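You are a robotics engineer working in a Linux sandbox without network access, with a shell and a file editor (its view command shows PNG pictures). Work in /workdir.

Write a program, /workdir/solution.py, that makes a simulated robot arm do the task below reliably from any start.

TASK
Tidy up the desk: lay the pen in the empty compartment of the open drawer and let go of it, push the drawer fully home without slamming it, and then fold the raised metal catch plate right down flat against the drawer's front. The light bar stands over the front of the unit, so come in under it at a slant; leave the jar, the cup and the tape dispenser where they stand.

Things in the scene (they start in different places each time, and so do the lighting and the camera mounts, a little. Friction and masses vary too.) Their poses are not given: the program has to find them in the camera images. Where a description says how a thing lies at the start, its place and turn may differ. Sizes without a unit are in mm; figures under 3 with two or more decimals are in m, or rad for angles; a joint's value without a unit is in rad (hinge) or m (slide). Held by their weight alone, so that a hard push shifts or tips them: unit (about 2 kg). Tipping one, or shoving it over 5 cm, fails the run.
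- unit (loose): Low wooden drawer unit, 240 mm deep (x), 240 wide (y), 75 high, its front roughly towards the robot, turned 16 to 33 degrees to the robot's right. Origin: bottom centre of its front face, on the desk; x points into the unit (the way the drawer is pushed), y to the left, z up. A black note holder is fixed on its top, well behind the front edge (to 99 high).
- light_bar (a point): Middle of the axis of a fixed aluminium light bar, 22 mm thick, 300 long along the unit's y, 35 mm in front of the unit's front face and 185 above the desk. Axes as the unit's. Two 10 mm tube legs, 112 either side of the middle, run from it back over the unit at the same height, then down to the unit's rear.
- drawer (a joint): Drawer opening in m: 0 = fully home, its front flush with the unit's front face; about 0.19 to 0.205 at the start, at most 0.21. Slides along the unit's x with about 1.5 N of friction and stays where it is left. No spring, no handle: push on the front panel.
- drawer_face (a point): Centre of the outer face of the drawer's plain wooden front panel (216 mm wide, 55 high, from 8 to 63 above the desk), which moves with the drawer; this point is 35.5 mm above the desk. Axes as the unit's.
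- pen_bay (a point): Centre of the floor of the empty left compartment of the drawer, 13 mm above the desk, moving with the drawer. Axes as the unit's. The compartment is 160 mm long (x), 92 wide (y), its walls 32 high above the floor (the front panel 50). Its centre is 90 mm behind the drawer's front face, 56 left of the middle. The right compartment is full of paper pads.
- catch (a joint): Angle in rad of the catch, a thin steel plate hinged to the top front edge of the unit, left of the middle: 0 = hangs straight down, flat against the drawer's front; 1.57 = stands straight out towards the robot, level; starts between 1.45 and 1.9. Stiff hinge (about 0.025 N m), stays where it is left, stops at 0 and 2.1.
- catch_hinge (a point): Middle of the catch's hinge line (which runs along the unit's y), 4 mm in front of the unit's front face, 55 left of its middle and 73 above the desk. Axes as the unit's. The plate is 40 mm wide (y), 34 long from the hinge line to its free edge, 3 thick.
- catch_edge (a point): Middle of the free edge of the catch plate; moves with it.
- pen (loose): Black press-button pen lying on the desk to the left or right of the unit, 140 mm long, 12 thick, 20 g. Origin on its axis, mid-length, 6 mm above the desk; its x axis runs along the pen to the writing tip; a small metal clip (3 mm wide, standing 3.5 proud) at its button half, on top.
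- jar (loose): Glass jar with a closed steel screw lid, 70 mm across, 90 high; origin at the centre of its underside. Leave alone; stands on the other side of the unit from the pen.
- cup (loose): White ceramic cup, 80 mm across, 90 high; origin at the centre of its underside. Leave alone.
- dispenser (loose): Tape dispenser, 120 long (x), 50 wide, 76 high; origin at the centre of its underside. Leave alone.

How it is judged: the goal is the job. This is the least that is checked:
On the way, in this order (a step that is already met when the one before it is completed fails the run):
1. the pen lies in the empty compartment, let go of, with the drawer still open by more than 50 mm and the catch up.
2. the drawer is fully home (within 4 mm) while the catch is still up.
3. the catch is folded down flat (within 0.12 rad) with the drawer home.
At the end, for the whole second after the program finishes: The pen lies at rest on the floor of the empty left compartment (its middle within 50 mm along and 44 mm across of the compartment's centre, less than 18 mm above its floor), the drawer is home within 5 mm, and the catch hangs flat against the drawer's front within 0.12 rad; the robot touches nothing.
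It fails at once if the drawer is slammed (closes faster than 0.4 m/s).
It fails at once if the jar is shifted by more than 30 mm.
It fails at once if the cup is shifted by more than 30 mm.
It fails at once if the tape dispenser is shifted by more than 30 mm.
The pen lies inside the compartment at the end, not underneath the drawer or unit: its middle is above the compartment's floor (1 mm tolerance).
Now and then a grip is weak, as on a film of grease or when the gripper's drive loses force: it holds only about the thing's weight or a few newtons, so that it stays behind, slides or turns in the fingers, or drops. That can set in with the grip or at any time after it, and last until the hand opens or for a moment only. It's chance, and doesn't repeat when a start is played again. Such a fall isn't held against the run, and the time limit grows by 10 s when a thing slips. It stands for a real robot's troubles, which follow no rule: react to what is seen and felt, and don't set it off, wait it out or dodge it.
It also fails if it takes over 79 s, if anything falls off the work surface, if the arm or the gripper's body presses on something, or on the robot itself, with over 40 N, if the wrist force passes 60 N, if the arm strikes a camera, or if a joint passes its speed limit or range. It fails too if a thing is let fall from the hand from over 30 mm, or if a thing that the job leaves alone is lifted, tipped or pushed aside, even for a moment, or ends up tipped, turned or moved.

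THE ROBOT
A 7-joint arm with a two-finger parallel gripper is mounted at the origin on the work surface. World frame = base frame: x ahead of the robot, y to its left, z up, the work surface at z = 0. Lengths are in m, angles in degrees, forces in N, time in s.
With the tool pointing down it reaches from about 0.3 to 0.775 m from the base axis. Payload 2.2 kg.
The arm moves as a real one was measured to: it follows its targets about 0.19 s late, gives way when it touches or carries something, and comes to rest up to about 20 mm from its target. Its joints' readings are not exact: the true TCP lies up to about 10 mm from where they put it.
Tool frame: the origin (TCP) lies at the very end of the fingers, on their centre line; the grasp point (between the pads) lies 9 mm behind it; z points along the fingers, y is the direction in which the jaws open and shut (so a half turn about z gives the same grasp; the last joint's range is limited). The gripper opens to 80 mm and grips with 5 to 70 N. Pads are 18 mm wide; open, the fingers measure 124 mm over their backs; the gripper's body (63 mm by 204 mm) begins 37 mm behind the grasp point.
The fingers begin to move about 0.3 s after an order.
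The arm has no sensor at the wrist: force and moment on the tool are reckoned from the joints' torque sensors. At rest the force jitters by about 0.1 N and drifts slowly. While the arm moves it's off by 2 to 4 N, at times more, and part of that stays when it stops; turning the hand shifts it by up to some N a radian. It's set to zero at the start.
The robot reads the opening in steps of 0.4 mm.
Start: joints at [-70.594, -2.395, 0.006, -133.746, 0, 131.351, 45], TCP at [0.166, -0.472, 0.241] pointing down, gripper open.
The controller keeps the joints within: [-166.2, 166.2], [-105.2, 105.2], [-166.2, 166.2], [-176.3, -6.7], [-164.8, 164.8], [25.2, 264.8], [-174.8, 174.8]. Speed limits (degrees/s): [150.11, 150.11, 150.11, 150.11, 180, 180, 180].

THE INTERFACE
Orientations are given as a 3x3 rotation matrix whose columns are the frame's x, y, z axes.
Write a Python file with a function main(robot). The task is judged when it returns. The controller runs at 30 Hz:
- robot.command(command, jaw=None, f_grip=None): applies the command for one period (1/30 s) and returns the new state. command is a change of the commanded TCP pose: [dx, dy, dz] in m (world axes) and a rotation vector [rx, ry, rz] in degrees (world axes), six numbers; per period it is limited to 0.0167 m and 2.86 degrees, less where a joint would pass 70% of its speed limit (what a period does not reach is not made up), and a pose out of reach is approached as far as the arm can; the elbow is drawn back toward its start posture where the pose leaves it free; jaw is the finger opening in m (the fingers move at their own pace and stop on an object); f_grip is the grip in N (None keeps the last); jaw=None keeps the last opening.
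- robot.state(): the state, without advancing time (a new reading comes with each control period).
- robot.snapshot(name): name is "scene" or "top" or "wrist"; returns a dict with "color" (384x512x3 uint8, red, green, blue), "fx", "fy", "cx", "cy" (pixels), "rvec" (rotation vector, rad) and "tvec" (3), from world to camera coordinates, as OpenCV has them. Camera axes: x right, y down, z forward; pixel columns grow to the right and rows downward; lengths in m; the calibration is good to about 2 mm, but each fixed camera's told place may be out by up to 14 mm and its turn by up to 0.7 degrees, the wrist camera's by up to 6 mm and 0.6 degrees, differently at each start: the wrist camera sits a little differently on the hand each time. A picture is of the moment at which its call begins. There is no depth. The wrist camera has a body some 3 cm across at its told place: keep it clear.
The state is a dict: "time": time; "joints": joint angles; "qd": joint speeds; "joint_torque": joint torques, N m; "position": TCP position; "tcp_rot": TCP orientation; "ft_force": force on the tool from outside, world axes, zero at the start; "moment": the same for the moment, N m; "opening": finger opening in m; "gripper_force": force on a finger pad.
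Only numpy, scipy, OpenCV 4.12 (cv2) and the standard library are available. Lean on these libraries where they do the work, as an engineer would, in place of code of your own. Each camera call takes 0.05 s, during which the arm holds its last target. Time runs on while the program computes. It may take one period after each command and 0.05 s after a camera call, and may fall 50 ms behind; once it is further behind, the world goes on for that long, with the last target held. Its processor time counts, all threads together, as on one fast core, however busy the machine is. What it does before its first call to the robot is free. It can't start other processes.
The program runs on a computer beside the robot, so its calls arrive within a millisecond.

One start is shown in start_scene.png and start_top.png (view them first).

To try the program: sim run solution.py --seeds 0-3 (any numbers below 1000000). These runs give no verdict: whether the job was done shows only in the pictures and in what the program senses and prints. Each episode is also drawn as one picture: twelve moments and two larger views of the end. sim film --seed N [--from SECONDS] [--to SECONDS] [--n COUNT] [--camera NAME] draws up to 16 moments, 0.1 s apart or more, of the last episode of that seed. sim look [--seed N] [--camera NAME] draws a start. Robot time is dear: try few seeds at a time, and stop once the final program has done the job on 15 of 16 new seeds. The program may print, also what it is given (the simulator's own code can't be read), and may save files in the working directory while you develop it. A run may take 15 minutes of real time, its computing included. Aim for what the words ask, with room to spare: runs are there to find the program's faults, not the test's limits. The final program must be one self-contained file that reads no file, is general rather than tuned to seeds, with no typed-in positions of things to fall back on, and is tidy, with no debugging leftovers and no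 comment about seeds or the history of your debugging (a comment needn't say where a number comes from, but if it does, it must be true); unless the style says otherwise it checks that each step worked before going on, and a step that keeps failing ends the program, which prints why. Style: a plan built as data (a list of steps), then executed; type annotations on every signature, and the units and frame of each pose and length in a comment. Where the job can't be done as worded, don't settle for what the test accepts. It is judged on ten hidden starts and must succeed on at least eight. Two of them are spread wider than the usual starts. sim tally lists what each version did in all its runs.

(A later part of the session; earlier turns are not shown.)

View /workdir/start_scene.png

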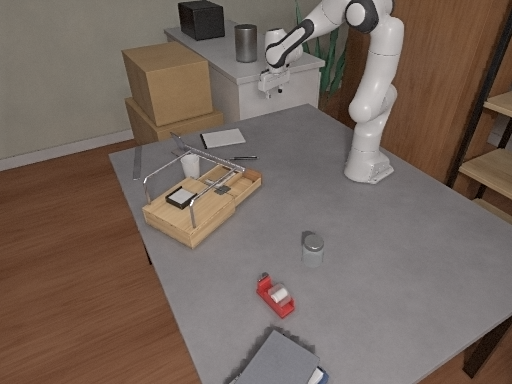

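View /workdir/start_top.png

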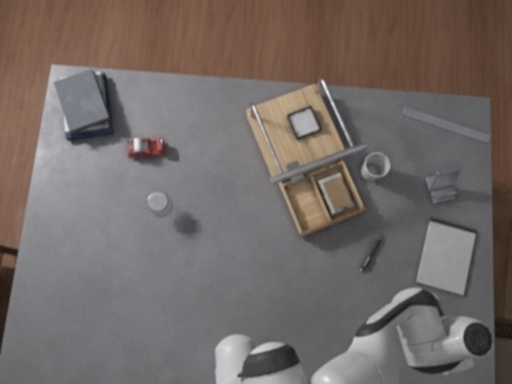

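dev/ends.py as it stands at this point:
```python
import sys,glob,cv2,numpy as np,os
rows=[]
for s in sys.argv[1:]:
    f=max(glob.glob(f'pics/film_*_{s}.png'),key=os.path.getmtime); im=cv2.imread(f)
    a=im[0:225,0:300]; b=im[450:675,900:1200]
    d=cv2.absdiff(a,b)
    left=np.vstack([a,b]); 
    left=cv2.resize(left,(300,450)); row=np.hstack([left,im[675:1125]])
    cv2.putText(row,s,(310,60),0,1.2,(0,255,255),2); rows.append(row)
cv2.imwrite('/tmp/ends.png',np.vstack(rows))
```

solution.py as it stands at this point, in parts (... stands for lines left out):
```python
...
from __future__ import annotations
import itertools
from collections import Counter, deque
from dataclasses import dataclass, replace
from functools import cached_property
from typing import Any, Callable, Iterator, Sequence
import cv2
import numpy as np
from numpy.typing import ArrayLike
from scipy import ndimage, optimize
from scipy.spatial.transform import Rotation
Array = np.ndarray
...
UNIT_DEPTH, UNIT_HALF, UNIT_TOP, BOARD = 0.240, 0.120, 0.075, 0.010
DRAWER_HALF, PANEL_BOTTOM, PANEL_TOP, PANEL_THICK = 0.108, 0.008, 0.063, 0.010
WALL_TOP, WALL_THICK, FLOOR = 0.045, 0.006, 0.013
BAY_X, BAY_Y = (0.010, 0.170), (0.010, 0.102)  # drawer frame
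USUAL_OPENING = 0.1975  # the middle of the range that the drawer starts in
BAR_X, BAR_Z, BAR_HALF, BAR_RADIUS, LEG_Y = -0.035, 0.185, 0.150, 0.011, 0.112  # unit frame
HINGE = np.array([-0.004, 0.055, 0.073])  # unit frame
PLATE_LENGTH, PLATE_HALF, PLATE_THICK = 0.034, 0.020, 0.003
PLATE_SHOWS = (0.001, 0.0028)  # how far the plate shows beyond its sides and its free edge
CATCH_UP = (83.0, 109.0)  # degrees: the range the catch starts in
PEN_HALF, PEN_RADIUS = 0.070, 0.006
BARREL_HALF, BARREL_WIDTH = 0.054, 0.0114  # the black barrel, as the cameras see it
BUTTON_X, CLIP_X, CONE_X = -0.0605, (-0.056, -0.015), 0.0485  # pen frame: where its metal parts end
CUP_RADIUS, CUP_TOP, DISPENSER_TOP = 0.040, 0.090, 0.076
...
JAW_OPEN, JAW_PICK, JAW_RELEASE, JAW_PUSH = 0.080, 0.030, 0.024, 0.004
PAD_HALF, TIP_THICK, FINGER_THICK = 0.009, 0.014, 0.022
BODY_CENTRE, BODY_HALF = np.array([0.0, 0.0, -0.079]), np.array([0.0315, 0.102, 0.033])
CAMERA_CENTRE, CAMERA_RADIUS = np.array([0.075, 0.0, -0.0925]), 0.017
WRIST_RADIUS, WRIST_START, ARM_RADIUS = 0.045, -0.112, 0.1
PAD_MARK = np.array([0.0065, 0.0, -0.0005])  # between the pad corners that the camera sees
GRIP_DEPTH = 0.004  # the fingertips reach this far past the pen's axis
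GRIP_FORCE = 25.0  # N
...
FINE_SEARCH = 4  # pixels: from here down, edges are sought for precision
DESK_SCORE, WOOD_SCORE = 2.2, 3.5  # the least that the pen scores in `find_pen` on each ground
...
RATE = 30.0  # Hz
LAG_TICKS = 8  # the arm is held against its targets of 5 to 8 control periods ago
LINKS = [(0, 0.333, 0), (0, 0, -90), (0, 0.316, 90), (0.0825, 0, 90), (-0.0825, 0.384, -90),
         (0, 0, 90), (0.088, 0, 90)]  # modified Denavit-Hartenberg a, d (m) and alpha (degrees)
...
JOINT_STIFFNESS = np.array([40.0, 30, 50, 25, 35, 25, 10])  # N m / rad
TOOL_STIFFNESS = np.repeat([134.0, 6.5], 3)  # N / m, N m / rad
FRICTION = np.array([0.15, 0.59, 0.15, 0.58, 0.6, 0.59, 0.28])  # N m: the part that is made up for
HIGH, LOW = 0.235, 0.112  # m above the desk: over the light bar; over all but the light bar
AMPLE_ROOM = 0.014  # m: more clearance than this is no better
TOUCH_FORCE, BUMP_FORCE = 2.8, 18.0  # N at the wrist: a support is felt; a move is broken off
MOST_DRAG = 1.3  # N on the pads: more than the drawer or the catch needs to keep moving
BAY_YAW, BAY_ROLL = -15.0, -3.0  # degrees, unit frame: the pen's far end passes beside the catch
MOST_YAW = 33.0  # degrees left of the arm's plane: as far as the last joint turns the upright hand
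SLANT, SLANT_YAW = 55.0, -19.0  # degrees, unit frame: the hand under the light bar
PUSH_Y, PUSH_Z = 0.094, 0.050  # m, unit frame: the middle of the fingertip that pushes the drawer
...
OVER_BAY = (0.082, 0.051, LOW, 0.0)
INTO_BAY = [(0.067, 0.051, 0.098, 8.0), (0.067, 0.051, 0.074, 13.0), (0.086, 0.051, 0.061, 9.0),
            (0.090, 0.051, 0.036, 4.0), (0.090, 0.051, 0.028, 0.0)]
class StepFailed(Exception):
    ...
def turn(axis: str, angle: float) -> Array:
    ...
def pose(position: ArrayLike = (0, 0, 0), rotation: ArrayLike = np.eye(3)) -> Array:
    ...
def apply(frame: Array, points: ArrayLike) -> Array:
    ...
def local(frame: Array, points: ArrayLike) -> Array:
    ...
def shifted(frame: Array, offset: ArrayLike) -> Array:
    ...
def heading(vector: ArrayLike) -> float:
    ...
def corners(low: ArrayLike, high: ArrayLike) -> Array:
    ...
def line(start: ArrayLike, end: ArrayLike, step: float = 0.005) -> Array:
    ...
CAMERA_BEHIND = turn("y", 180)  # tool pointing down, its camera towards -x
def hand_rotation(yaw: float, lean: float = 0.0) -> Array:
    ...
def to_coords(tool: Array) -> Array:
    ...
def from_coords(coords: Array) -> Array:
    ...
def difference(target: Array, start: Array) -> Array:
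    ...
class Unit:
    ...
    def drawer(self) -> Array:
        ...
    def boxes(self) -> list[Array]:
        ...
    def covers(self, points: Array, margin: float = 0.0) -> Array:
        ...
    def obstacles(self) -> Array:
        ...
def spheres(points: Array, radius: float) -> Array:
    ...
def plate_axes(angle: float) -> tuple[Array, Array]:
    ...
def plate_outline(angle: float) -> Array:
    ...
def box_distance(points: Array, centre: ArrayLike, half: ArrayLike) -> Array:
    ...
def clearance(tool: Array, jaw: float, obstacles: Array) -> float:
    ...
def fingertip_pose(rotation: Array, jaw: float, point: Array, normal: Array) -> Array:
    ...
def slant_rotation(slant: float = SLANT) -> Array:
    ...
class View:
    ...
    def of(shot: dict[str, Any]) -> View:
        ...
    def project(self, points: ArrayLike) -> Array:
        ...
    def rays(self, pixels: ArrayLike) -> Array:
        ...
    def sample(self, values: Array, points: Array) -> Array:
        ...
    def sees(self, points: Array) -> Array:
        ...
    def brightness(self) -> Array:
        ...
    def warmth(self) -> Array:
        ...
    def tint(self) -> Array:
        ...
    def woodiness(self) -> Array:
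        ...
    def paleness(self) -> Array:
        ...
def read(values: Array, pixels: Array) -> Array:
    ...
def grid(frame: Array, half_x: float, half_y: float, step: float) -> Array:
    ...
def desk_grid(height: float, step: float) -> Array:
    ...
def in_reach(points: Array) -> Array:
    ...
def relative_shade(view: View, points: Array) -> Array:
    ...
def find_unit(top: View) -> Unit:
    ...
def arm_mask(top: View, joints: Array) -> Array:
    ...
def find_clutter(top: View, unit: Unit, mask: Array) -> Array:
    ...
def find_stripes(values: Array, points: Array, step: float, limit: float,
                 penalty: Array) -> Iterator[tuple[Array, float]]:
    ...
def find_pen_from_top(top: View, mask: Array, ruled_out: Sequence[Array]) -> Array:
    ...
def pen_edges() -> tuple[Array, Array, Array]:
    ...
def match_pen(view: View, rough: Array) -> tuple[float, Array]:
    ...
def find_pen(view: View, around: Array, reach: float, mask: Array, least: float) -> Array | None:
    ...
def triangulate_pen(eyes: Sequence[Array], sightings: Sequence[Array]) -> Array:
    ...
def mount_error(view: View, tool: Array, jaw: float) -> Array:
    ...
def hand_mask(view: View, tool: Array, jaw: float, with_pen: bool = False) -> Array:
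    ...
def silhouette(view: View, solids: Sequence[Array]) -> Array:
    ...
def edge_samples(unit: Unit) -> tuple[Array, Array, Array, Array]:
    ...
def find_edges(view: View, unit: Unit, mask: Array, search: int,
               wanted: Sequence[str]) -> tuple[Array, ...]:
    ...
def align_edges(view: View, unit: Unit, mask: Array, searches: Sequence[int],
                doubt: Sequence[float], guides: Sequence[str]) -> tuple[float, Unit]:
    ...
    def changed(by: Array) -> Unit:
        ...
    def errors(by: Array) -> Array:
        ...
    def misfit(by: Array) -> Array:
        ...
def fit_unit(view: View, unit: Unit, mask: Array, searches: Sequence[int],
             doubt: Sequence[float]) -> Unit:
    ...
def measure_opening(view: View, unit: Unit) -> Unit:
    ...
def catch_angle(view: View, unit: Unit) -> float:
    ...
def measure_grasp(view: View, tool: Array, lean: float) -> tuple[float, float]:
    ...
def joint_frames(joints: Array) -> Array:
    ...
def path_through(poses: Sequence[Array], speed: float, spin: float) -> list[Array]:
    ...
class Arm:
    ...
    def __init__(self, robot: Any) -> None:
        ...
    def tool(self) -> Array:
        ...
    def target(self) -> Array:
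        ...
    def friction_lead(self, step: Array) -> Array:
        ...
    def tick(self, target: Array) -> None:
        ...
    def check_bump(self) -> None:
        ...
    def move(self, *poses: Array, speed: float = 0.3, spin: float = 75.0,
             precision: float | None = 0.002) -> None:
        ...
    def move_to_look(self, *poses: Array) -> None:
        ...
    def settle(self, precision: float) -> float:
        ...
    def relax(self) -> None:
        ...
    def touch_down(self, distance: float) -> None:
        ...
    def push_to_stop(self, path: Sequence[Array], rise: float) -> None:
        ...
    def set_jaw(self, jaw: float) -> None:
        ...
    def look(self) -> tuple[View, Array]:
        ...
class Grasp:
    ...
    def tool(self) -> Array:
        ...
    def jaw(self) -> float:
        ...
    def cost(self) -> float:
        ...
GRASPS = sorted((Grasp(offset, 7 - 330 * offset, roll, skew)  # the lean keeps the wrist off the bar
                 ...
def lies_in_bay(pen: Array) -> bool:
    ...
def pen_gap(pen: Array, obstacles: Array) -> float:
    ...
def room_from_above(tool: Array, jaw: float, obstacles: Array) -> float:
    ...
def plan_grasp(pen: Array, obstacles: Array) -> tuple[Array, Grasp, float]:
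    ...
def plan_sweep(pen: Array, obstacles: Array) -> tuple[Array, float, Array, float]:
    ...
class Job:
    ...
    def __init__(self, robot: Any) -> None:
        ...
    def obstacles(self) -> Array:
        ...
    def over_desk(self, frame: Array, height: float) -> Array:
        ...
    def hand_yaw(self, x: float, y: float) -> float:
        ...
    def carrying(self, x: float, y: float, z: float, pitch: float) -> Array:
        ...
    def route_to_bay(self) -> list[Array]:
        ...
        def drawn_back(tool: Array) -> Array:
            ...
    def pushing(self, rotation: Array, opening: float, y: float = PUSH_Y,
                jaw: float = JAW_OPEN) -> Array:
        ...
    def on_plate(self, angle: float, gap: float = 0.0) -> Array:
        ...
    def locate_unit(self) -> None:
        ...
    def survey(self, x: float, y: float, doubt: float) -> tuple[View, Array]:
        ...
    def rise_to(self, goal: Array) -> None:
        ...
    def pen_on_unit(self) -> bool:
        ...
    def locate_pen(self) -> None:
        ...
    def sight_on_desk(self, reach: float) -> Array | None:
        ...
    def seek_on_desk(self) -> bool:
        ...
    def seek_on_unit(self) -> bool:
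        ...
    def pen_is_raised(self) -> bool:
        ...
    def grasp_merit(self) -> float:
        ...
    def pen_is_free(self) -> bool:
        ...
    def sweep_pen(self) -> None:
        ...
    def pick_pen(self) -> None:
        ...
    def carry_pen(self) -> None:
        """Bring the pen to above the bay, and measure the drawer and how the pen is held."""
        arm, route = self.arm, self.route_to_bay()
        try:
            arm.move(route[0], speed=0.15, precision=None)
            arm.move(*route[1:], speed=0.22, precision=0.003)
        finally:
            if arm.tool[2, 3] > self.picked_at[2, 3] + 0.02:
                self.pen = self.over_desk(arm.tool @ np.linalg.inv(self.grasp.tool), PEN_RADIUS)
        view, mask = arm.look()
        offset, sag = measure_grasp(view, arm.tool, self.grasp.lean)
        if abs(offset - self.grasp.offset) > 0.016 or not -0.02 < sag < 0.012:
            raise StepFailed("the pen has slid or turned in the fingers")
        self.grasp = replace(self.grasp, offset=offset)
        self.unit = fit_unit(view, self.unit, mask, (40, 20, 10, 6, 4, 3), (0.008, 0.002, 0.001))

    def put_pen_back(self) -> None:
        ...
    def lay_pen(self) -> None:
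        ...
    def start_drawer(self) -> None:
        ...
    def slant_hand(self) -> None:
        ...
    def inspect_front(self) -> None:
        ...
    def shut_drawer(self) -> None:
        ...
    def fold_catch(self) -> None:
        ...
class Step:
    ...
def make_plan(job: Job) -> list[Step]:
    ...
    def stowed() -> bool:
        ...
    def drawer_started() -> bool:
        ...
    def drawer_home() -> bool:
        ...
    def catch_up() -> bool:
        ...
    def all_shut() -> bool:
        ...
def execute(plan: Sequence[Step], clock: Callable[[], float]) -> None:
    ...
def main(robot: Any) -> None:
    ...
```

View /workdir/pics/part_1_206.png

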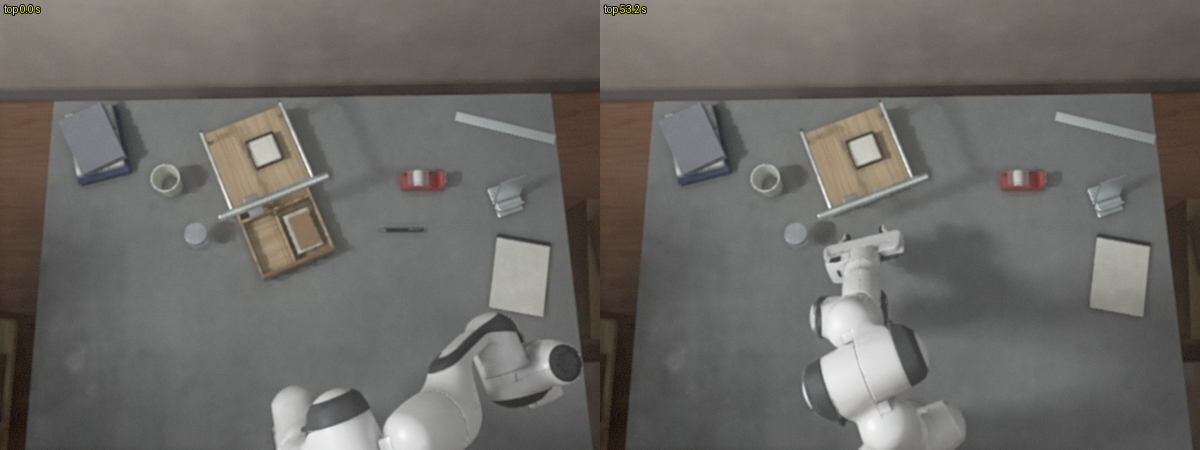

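```bash
cd /workdir && sim run solution.py --seeds 208-211 2>&1 | grep -v "done: \(find the unit\|carry\|lay\|slant\|push the drawer half\|see the drawer\)" | cut -c1-200; python3 dev/ends.py 208 209 210 211
```

```text
seed 208: ran (53.42 s, 2.17 s of it while the program computed)
  peaks (forces smoothed over 0.04 s; joint_speed as a share of its limit): {'wrist_N': 8.26, 'joint_speed': 0.44}
  printed:
      7.7 s  done: find the pen
     13.7 s  done: grip the pen
      pen at 5, -5, 6 mm from the middle of the bay's floor
     27.8 s  done: see the pen lie in the bay
      drawer open 88.8 mm, catch at 109 degrees
      drawer open 1.6 mm, catch at 106 degrees
     44.8 s  done: push the drawer home
      drawer open 1.6 mm, catch at 0 degrees
     52.1 s  done: fold the catch
    The desk is tidy.
seed 209: ran (51.95 s, 2.07 s of it while the program computed)
  peaks (forces smoothed over 0.04 s; joint_speed as a share of its limit): {'wrist_N': 9.05, 'joint_speed': 0.47}
  printed:
      7.0 s  done: find the pen
     12.5 s  done: grip the pen
      pen at 0, -10, 6 mm from the middle of the bay's floor
     26.8 s  done: see the pen lie in the bay
      drawer open 87.8 mm, catch at 107 degrees
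      drawer open 1.7 mm, catch at 105 degrees
     43.7 s  done: push the drawer home
      drawer open 1.5 mm, catch at -1 degrees
     50.6 s  done: fold the catch
    The desk is tidy.
seed 210: ran (57.12 s, 2.18 s of it while the program computed)
  peaks (forces smoothed over 0.04 s; joint_speed as a share of its limit): {'wrist_N': 9.44, 'joint_speed': 0.51}
  printed:
      9.3 s  done: find the pen
     17.0 s  done: grip the pen
      pen at 3, -9, 3 mm from the middle of the bay's floor
     31.9 s  done: see the pen lie in the bay
      drawer open 91.2 mm, catch at 103 degrees
      drawer open -0.2 mm, catch at 101 degrees
     48.7 s  done: push the drawer home
      drawer open -0.1 mm, catch at -1 degrees
     55.8 s  done: fold the catch
    The desk is tidy.
seed 211: ran (59.12 s, 2.23 s of it while the program computed)
  peaks (forces smoothed over 0.04 s; joint_speed as a share of its limit): {'wrist_N': 8.03, 'joint_speed': 0.46}
  printed:
     10.1 s  done: find the pen
     16.2 s  done: grip the pen
      pen at -3, -7, 11 mm from the middle of the bay's floor
     33.5 s  done: see the pen lie in the bay
      drawer open 89.5 mm, catch at 114 degrees
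      drawer open -0.2 mm, catch at 111 degrees
     50.3 s  done: push the drawer home
      drawer open -0.2 mm, catch at -1 degrees
     57.8 s  done: fold the catch
    The desk is tidy.
seed 208 drawn, picture: /workdir/pics/film_37_208.png
seed 209 drawn, picture: /workdir/pics/film_37_209.png
seed 210 drawn, picture: /workdir/pics/film_37_210.png
seed 211 drawn, picture: /workdir/pics/film_37_211.png
4 run
```

View /tmp/ends.png

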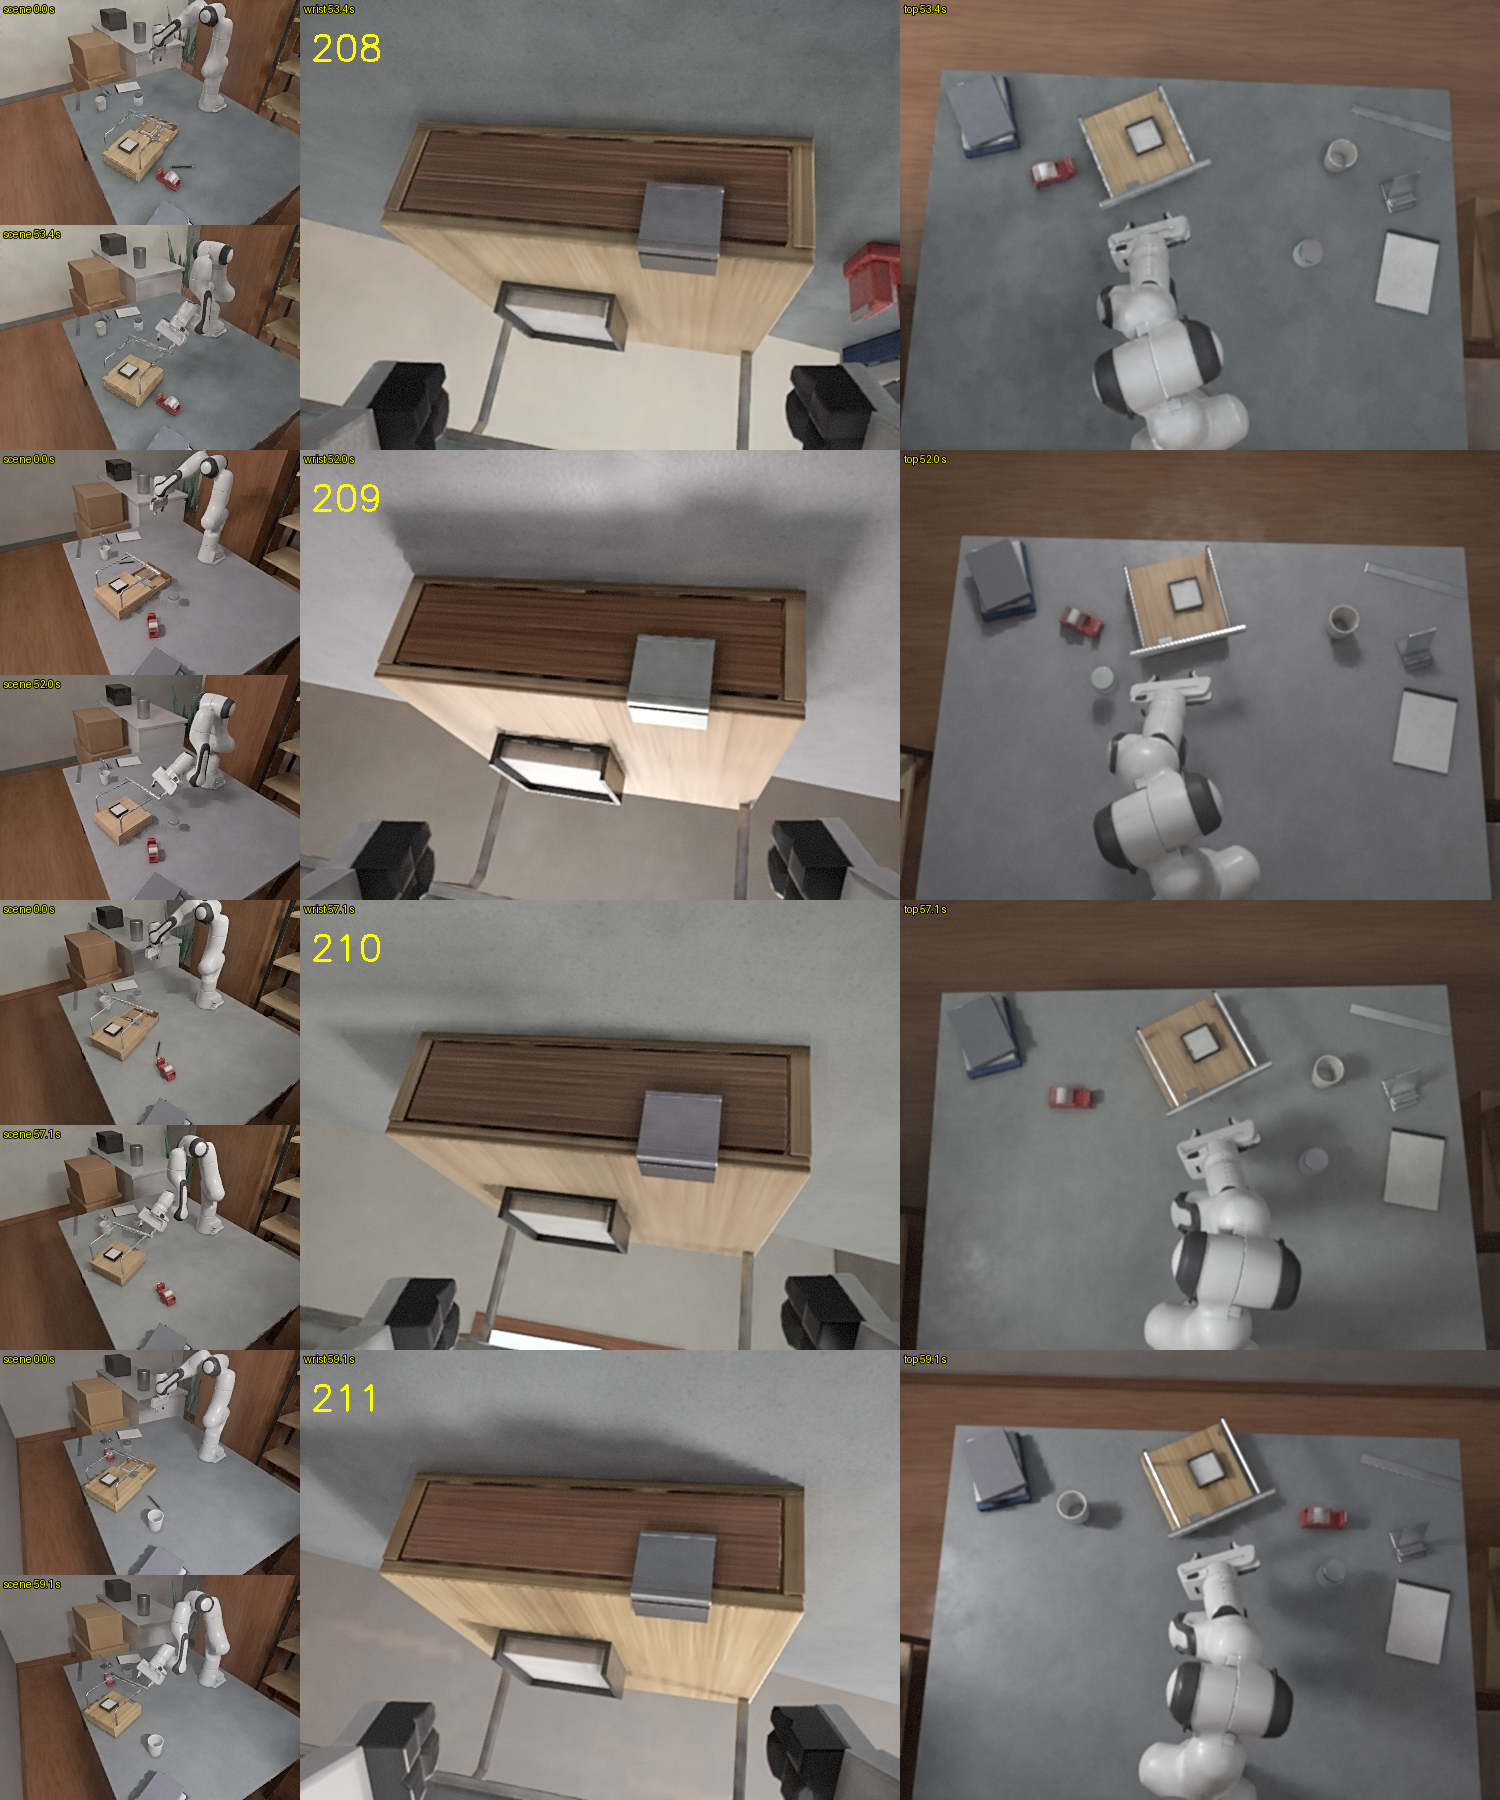

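```bash
cd /workdir && sim run solution.py --seeds 212-215 2>&1 | grep -v "done: \(find the unit\|slant\|push the drawer half\|see the drawer\)" | cut -c1-200; python3 dev/ends.py 212 213 214 215
```

```text
seed 212: stopped at 79.00 s: out of time (79.0 s, 2.48 s of it while the program computed)
  peaks (forces smoothed over 0.04 s; joint_speed as a share of its limit): {'wrist_N': 7.97, 'joint_speed': 0.52}
  printed:
      9.4 s  done: find the pen
     15.3 s  done: grip the pen
     22.1 s  failed: carry the pen: the pen has slid or turned in the fingers
     34.4 s  done: find the pen
     39.9 s  done: grip the pen
     46.9 s  done: carry the pen
     52.3 s  done: lay the pen in the bay
      pen at 8, -7, 4 mm from the middle of the bay's floor
     57.2 s  done: see the pen lie in the bay
      drawer open 89.3 mm, catch at 92 degrees
      drawer open 2.2 mm, catch at 89 degrees
     73.8 s  done: push the drawer home
seed 213: ran (53.54 s, 1.93 s of it while the program computed)
  peaks (forces smoothed over 0.04 s; joint_speed as a share of its limit): {'wrist_N': 9.25, 'joint_speed': 0.39}
  printed:
      8.1 s  done: find the pen
     13.7 s  done: grip the pen
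     18.1 s  done: carry the pen
     23.3 s  done: lay the pen in the bay
      pen at 0, -17, 3 mm from the middle of the bay's floor
     28.1 s  done: see the pen lie in the bay
      drawer open 89.8 mm, catch at 109 degrees
      drawer open 1.9 mm, catch at 107 degrees
     45.0 s  done: push the drawer home
      drawer open 1.9 mm, catch at 1 degrees
     52.2 s  done: fold the catch
    The desk is tidy.
seed 214: ran (51.26 s, 1.94 s of it while the program computed)
  peaks (forces smoothed over 0.04 s; joint_speed as a share of its limit): {'wrist_N': 8.63, 'joint_speed': 0.46}
  printed:
      7.3 s  done: find the pen
     12.9 s  done: grip the pen
     16.5 s  done: carry the pen
     21.6 s  done: lay the pen in the bay
      pen at 1, -17, 3 mm from the middle of the bay's floor
     26.4 s  done: see the pen lie in the bay
      drawer open 87.7 mm, catch at 110 degrees
      drawer open 1.8 mm, catch at 107 degrees
     42.8 s  done: push the drawer home
      drawer open 1.6 mm, catch at 0 degrees
     50.0 s  done: fold the catch
    The desk is tidy.
seed 215: ran (55.13 s, 2.22 s of it while the program computed)
  peaks (forces smoothed over 0.04 s; joint_speed as a share of its limit): {'wrist_N': 12.63, 'joint_speed': 0.44}
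  printed:
      8.8 s  done: find the pen
     16.6 s  done: grip the pen
     20.2 s  done: carry the pen
     25.5 s  done: lay the pen in the bay
      pen at 2, -11, 12 mm from the middle of the bay's floor
     30.3 s  done: see the pen lie in the bay
      drawer open 89.4 mm, catch at 90 degrees
      drawer open 1.6 mm, catch at 88 degrees
     47.0 s  done: push the drawer home
      drawer open 1.6 mm, catch at -2 degrees
     53.8 s  done: fold the catch
    The desk is tidy.
seed 212 drawn, picture: /workdir/pics/film_41_212.png
seed 213 drawn, picture: /workdir/pics/film_41_213.png
seed 214 drawn, picture: /workdir/pics/film_41_214.png
seed 215 drawn, picture: /workdir/pics/film_41_215.png
4 run
```

View /tmp/ends.png

```bash
cd /workdir && sim film --seed 212 --camera wrist --from 12 --to 23 --n 12; sim film --seed 212 --camera wrist --from 44 --to 47 --n 4;  sim tally | tail -8
```

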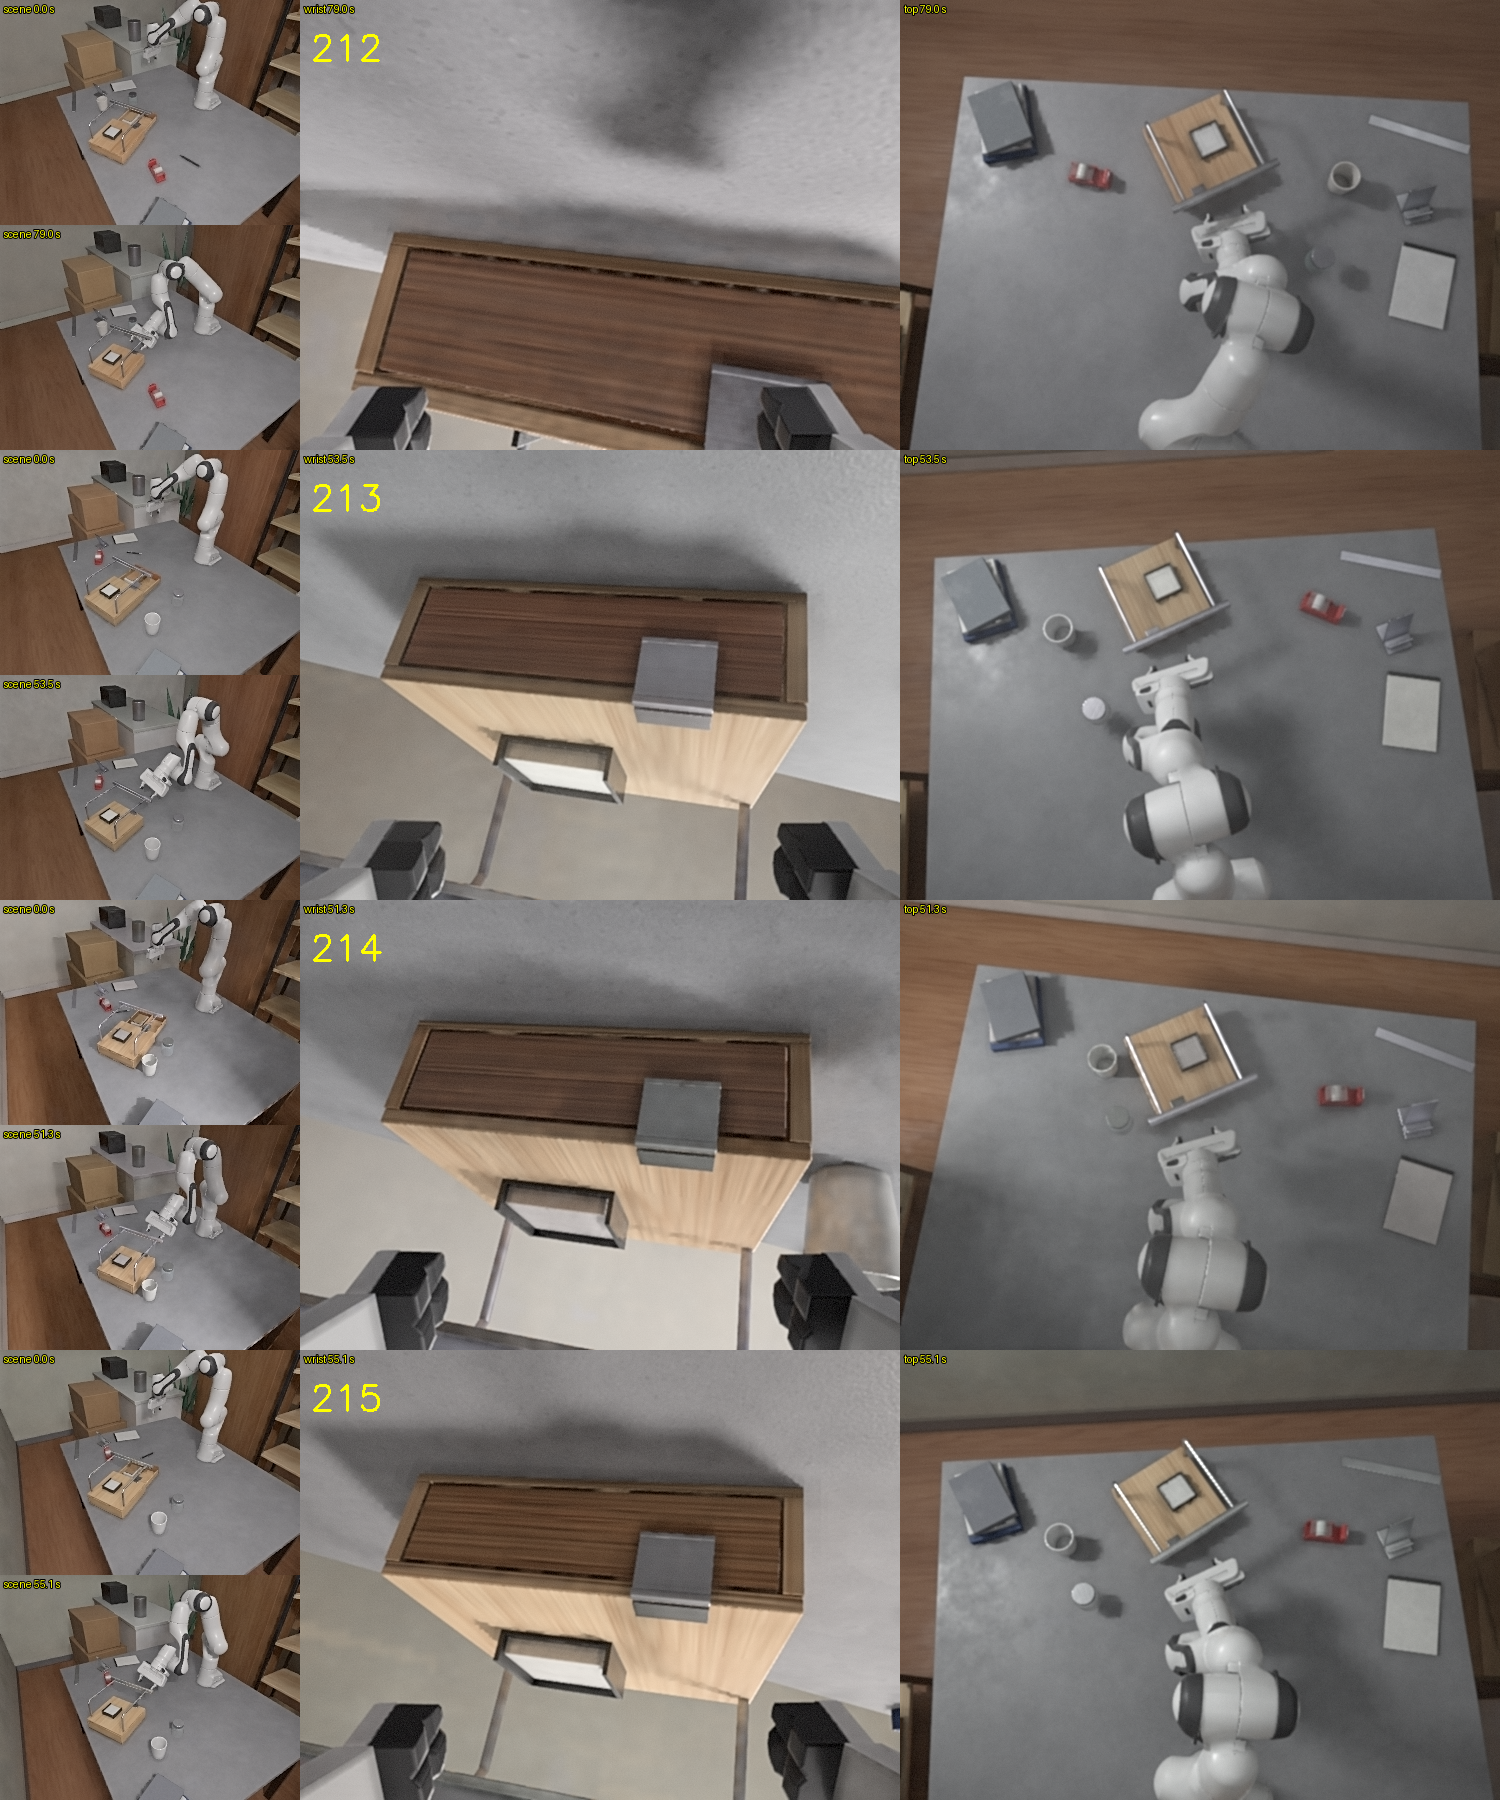

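```text
picture: /workdir/pics/part_2_212.png
picture: /workdir/pics/part_3_212.png
version 1, dev/probe0.py: 2 runs, on seeds 0-1; peak wrist force 0 N, highest fall 0 mm, largest shift of a thing to be left alone 0 mm
version 2, dev/probe1.py: 2 runs, on seeds 1-2; peak wrist force 1 N, highest fall 0 mm, largest shift of a thing to be left alone 0 mm
version 3, dev/run.py: 2 runs, on seeds 2-3; peak wrist force 8 N, highest fall 2 mm, largest shift of a thing to be left alone 0 mm
version 4, dev/run.py: 8 runs, on seeds 4-7,15,44,60; peak wrist force 10 N, highest fall 0 mm, largest shift of a thing to be left alone 0 mm
version 5, dev/run.py: 8 runs, on seeds 3,9,15,62,71,81; peak wrist force 13 N, highest fall 0 mm, largest shift of a thing to be left alone 0 mm
version 6, dev/drop_a.py: 2 runs, on seeds 10-11; peak wrist force 10 N, highest fall 39 mm, largest shift of a thing to be left alone 0 mm
version 7, dev/drop_b.py: 1 runs, on seeds 12; peak wrist force 11 N, highest fall 32 mm, largest shift of a thing to be left alone 0 mm
version 8, solution.py as it stands: 16 runs, on seeds 200-215; peak wrist force 13 N, highest fall 0 mm, largest shift of a thing to be left alone 0 mm
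```

View /workdir/pics/part_2_212.png

View /workdir/pics/part_3_212.png

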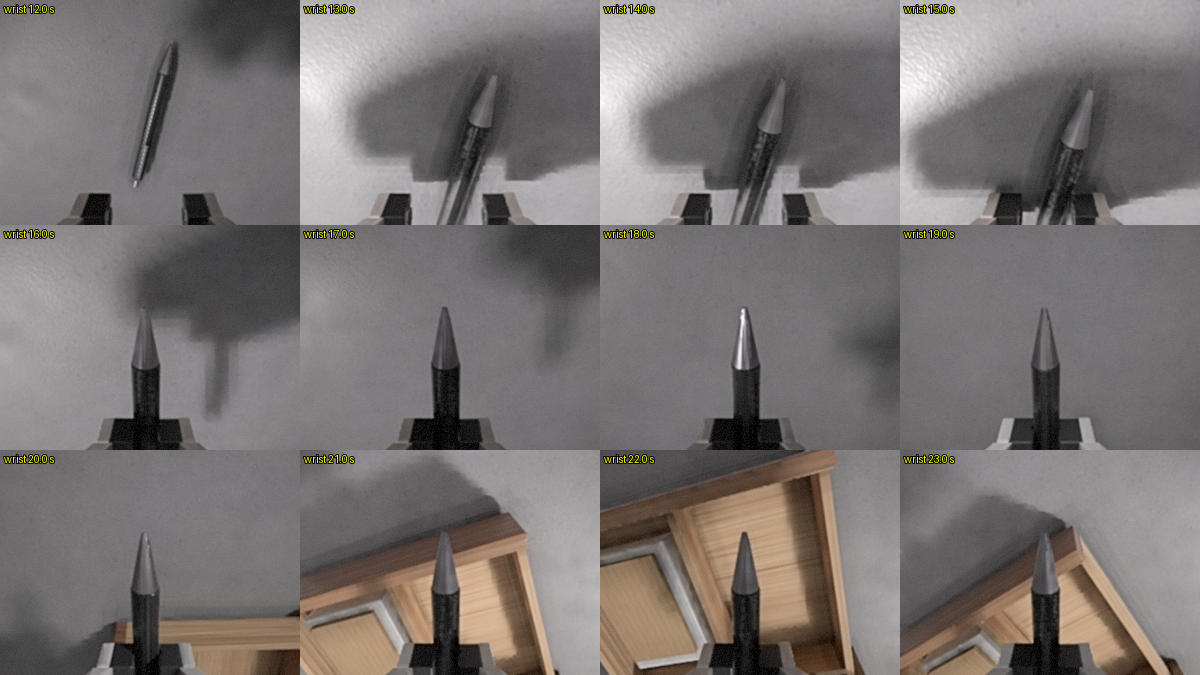

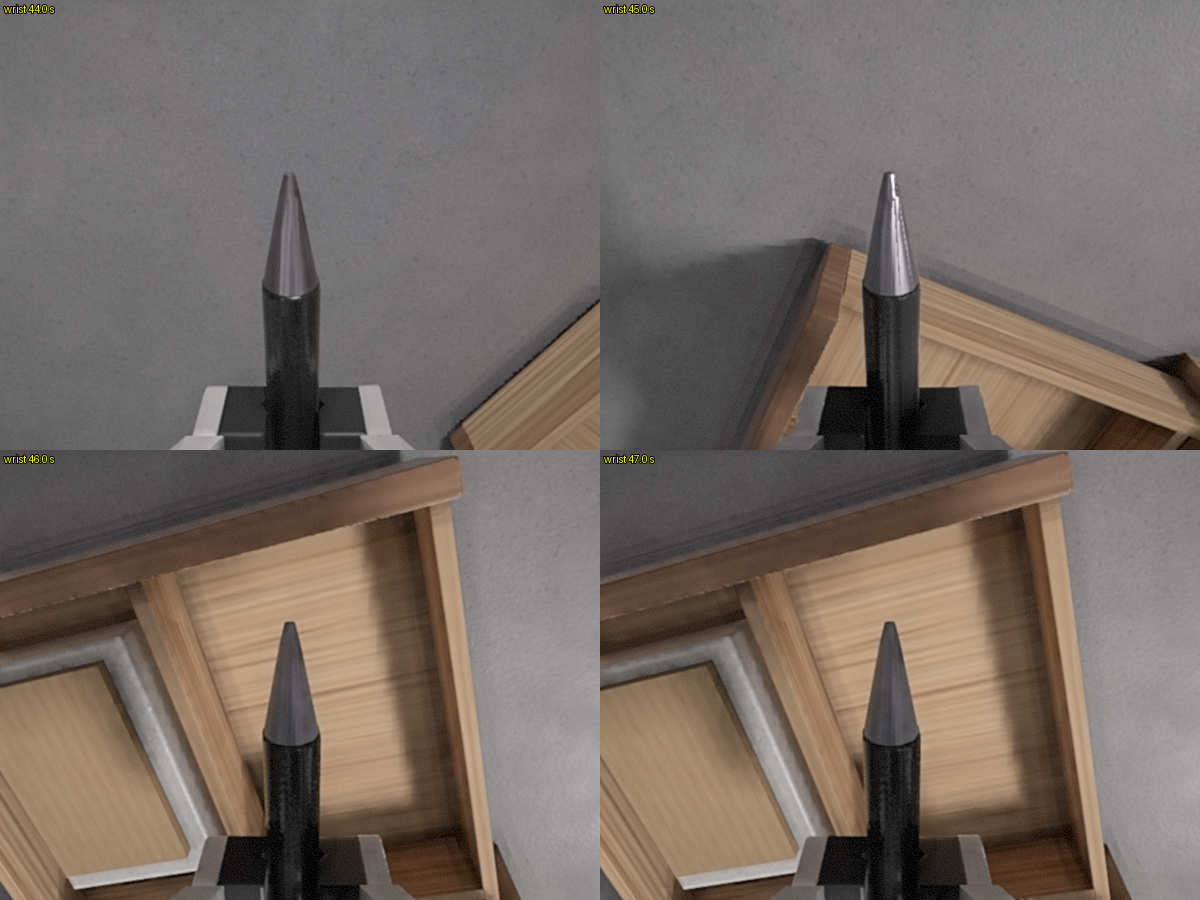

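```bash
cd /workdir && sim film --seed 212 --camera wrist --from 0 --to 22 --n 2; sim film --seed 212 --camera wrist --from 21.6 --to 21.9 --n 4; ls data data/done | head -40; sed -n 1,25p dev/run.py
```

```text
picture: /workdir/pics/part_4_212.png
picture: /workdir/pics/part_5_212.png
data:
done
layouts.pkl
layouts0.pkl
model.npz
p0_1799214335953241550.pkl
p0_1799214336588388324.pkl
p1_49506095.pkl
p1_49520300.pkl

data/done:
d10.pkl
d11.pkl
d12.pkl
s15.pkl
s15b.pkl
s15c.pkl
s3.pkl
s4.pkl
s44.pkl
s5.pkl
s5a.pkl
s6.pkl
s60.pkl
s62.pkl
s7.pkl
s71.pkl
s9.pkl
t71.pkl
t81.pkl
import sys;sys.path[:0]=['/workdir/dev','/workdir']
import solution,traceback,numpy as np
from rec import Rec
def main(robot):
    r=Rec(robot,'r');tick=solution.Arm.tick;fit=solution.fit_unit
    def t(a,T):
        try: tick(a,T)
        finally: r.notes.append(('t',a.state['time'],a.error.copy(),T))
    def f(v,u,*k):
        o=fit(v,u,*k);r.notes.append(('f',r.state()['time'],v.frame,u.frame,u.opening,o.frame,o.opening,k[1:]));return o
    push=solution.Arm.push_to_stop
    def p(a,*k):
        push(a,*k);v,_=a.look();r.notes.append(('p',a.state['time'],v.frame,a.tool))
    solution.Arm.push_to_stop=p
    solution.Arm.tick=t;solution.fit_unit=f
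    try: solution.main(r)
    except Exception: traceback.print_exc(file=sys.stdout)
    finally: r.save()
```

```bash
cd /workdir && cat dev/rec.py | head -30; cat > /tmp/diag.py <<'EOF'
import sys,pickle;sys.path[:0]=['/workdir','/workdir/dev']
import numpy as np,cv2,solution as S
from solution import *
d=pickle.load(open('/workdir/data/done/s7.pkl','rb'))
print(type(d), d.keys() if isinstance(d,dict) else len(d))
EOF
python3 /tmp/diag.py
```

```text
import pickle,time,numpy as np
class Rec:
    def __init__(s,r,tag): s.r=r;s.log=[];s.snaps=[];s.tag=tag;s.notes=[]
    def state(s): return s.r.state()
    def command(s,c,jaw=None,f_grip=None):
        st=s.r.command(c,jaw=jaw,f_grip=f_grip);s.log.append((np.array(c,float),jaw,st));return st
    def snapshot(s,n):
        st=s.r.state();d=s.r.snapshot(n);s.snaps.append((n,d,st));return d
    def save(s):
        f='/workdir/data/%s_%d.pkl'%(s.tag,time.time_ns()%10**13//10**5);pickle.dump((s.log,s.snaps,s.notes),open(f,'wb'));print(f)
<class 'tuple'> 3
```

```bash
cd /workdir && cat > /tmp/diag.py <<'EOF'
import sys,pickle;sys.path[:0]=['/workdir','/workdir/dev']
import numpy as np,cv2,solution as S
from solution import *
log,snaps,notes=pickle.load(open('/workdir/data/done/s7.pkl','rb'))
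n,d,st=next(s for s in snaps if s[0]=='wrist')
v=View.of(d);T=pose(st['position'],st['tcp_rot'])
def panel(f,i): 
    im=cv2.imread(f)[...,::-1]; p=im[(i//2)*450:(i//2)*450+450,(i%2)*600:(i%2)*600+600]; return cv2.resize(np.ascontiguousarray(p),(512,384),interpolation=cv2.INTER_CUBIC)
v0=View(panel('/workdir/pics/part_4_212.png',0),v.matrix,v.frame)
m=mount_error(v0,T,0.08);F=shifted(v.frame,T[:3,:3]@m);print(m)
for f,idx in (('part_4_212',[1]),('part_5_212',range(4)),('part_3_212',[2,3])):
  for i in idx:
    vv=View(panel(f'/workdir/pics/{f}.png',i),v.matrix,F)
    print(f,i,[np.round(np.array(measure_grasp(vv,T,7-330*o))*1e3,1).tolist() for o in (0.007,0.016)])
EOF
python3 /tmp/diag.py
```

```text
[ 0.00831495  0.00105153 -0.0005125 ]
part_4_212 1 [[7.1, 17.3], [8.1, 15.4]]
part_5_212 0 [[7.1, 20.3], [8.1, 15.4]]
part_5_212 1 [[7.1, 20.3], [8.1, 15.4]]
part_5_212 2 [[7.1, 17.3], [8.1, 15.4]]
part_5_212 3 [[7.1, 17.3], [8.1, 15.4]]
part_3_212 2 [[8.7, 19.6], [9.7, 11.9]]
part_3_212 3 [[8.7, 13.8], [9.7, 11.9]]
```

```bash
cd /workdir && cat > /tmp/diag2.py <<'EOF'
import sys,pickle,subprocess;sys.path[:0]=['/workdir','/workdir/dev']
import numpy as np,cv2,solution as S
from solution import *
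log,snaps,notes=pickle.load(open('/workdir/data/done/s7.pkl','rb'))
n,d,st=next(s for s in snaps if s[0]=='wrist')
v=View.of(d);T=pose(st['position'],st['tcp_rot'])
def panel(f,i): 
    im=cv2.imread(f)[...,::-1]; p=im[(i//2)*450:(i//2)*450+450,(i%2)*600:(i%2)*600+600]; return cv2.resize(np.ascontiguousarray(p),(512,384),interpolation=cv2.INTER_CUBIC)
times={200:16.2,201:18.9,202:16.7,203:19.6,204:15.9,205:23.0,206:17.8,207:20.2,208:17.7,209:16.7,210:21.8,211:23.4,212:22,213:18.1,214:16.5,215:20.2}
tiles=[]
for s,t in times.items():
    f=subprocess.run(f'sim film --seed {s} --camera wrist --from 0 --to {t-0.2} --n 2',shell=True,capture_output=True,text=True).stdout.split()[-1]
    m=mount_error(View(panel(f,0),v.matrix,v.frame),T,0.08);F=shifted(v.frame,T[:3,:3]@m)
    vv=View(panel(f,1),v.matrix,F)
    try:
        o=measure_grasp(vv,T,4.7)[0]; o0=min((0.007,0.016,0.025,0.035),key=lambda x:abs(x-o))
        print(s,np.round(np.array(measure_grasp(vv,T,7-330*o0))*1e3,1))
    except StepFailed as e: print(s,e)
    f=subprocess.run(f'sim film --seed {s} --camera top --n 2',shell=True,capture_output=True,text=True).stdout.split()[-1]
    a,b=panel(f,0),panel(f,1);g=lambda x:cv2.cvtColor(x,cv2.COLOR_RGB2GRAY)
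    tile=np.dstack([g(a),g(b),g(b)])[40:270,60:450].copy();cv2.putText(tile,str(s),(5,20),0,.7,(0,255,255),2);tiles.append(tile)
cv2.imwrite('/tmp/ov.png',np.vstack([np.hstack(tiles[i:i+4]) for i in range(0,16,4)]))
EOF
python3 /tmp/diag2.py
```

View /tmp/ov.png

```text
200 [2.5 4.6]
201 [ 4.  -0.8]
202 [ 5.9 -2.7]
203 [ 6.9 -1.6]
204 [5.3 2.9]
205 [ 8.2 -1.4]
206 [26.1 -0.3]
207 [ 8.8 -1.8]
208 [18.7 -4.2]
209 [ 5.8 12.1]
210 [ 7.7 10. ]
211 [19.4  3.9]
212 [ 7.1 17.3]
213 [ 5.9 10.2]
214 [ 4.2 -1.1]
215 [6.1 3.1]
```

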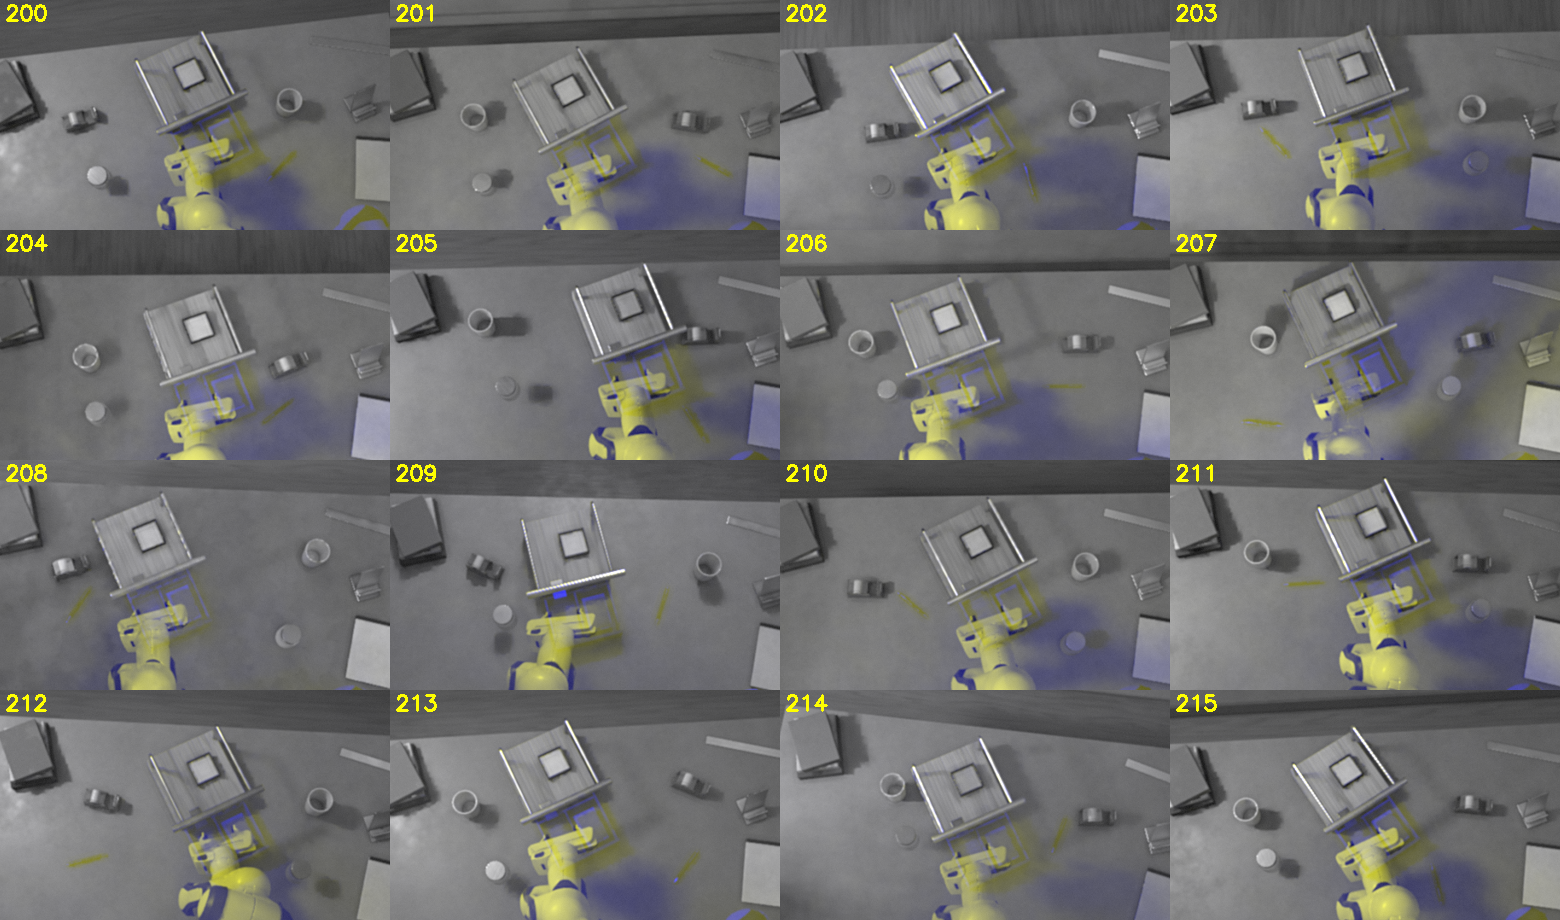

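```bash
cd /workdir && cp solution.py dev/solution_v8.py && sed -i 's/or not -0.02 < sag < 0.012:/or not -0.02 < sag < 0.028:  # sag reads high/' solution.py && diff dev/solution_v8.py solution.py; awk 'length>100' solution.py; sim run solution.py --seeds 212 2>&1 | cut -c1-160; sim tally | tail -2; python3 dev/ends.py 212
```

View /tmp/ends.png

```text
1269c1269
<         if abs(offset - self.grasp.offset) > 0.016 or not -0.02 < sag < 0.012:
---
>         if abs(offset - self.grasp.offset) > 0.016 or not -0.02 < sag < 0.028:  # sag reads high
seed 212: ran (57.61 s, 2.39 s of it while the program computed)
  peaks (forces smoothed over 0.04 s; joint_speed as a share of its limit): {'wrist_N': 8.03, 'joint_speed': 0.5}
  printed:
      5.5 s  done: find the unit
      9.6 s  done: find the pen
     15.5 s  done: grip the pen
     22.5 s  done: carry the pen
     27.8 s  done: lay the pen in the bay
      pen at 5, -6, 3 mm from the middle of the bay's floor
     32.8 s  done: see the pen lie in the bay
     37.6 s  done: push the drawer half way
     40.5 s  done: slant the hand
      drawer open 89.6 mm, catch at 92 degrees
     41.8 s  done: see the drawer part shut and the catch up
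      drawer open 2.1 mm, catch at 89 degrees
     49.4 s  done: push the drawer home
      drawer open 2.0 mm, catch at -1 degrees
     56.3 s  done: fold the catch
    The desk is tidy.
seed 212 drawn, picture: /workdir/pics/film_42_212.png
1 run
version 8, solution.py: 16 runs, on seeds 200-215; peak wrist force 13 N, highest fall 0 mm, largest shift of a thing to be left alone 0 mm
version 9, solution.py as it stands: 1 runs, on seeds 212; peak wrist force 8 N, highest fall 0 mm, largest shift of a thing to be left alone 0 mm
```

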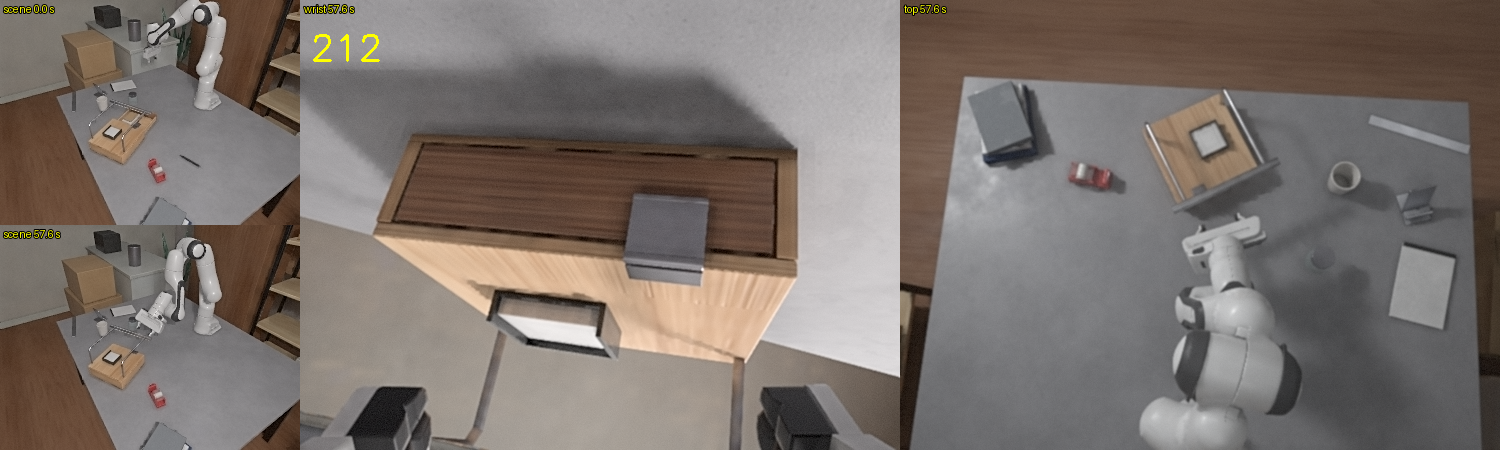

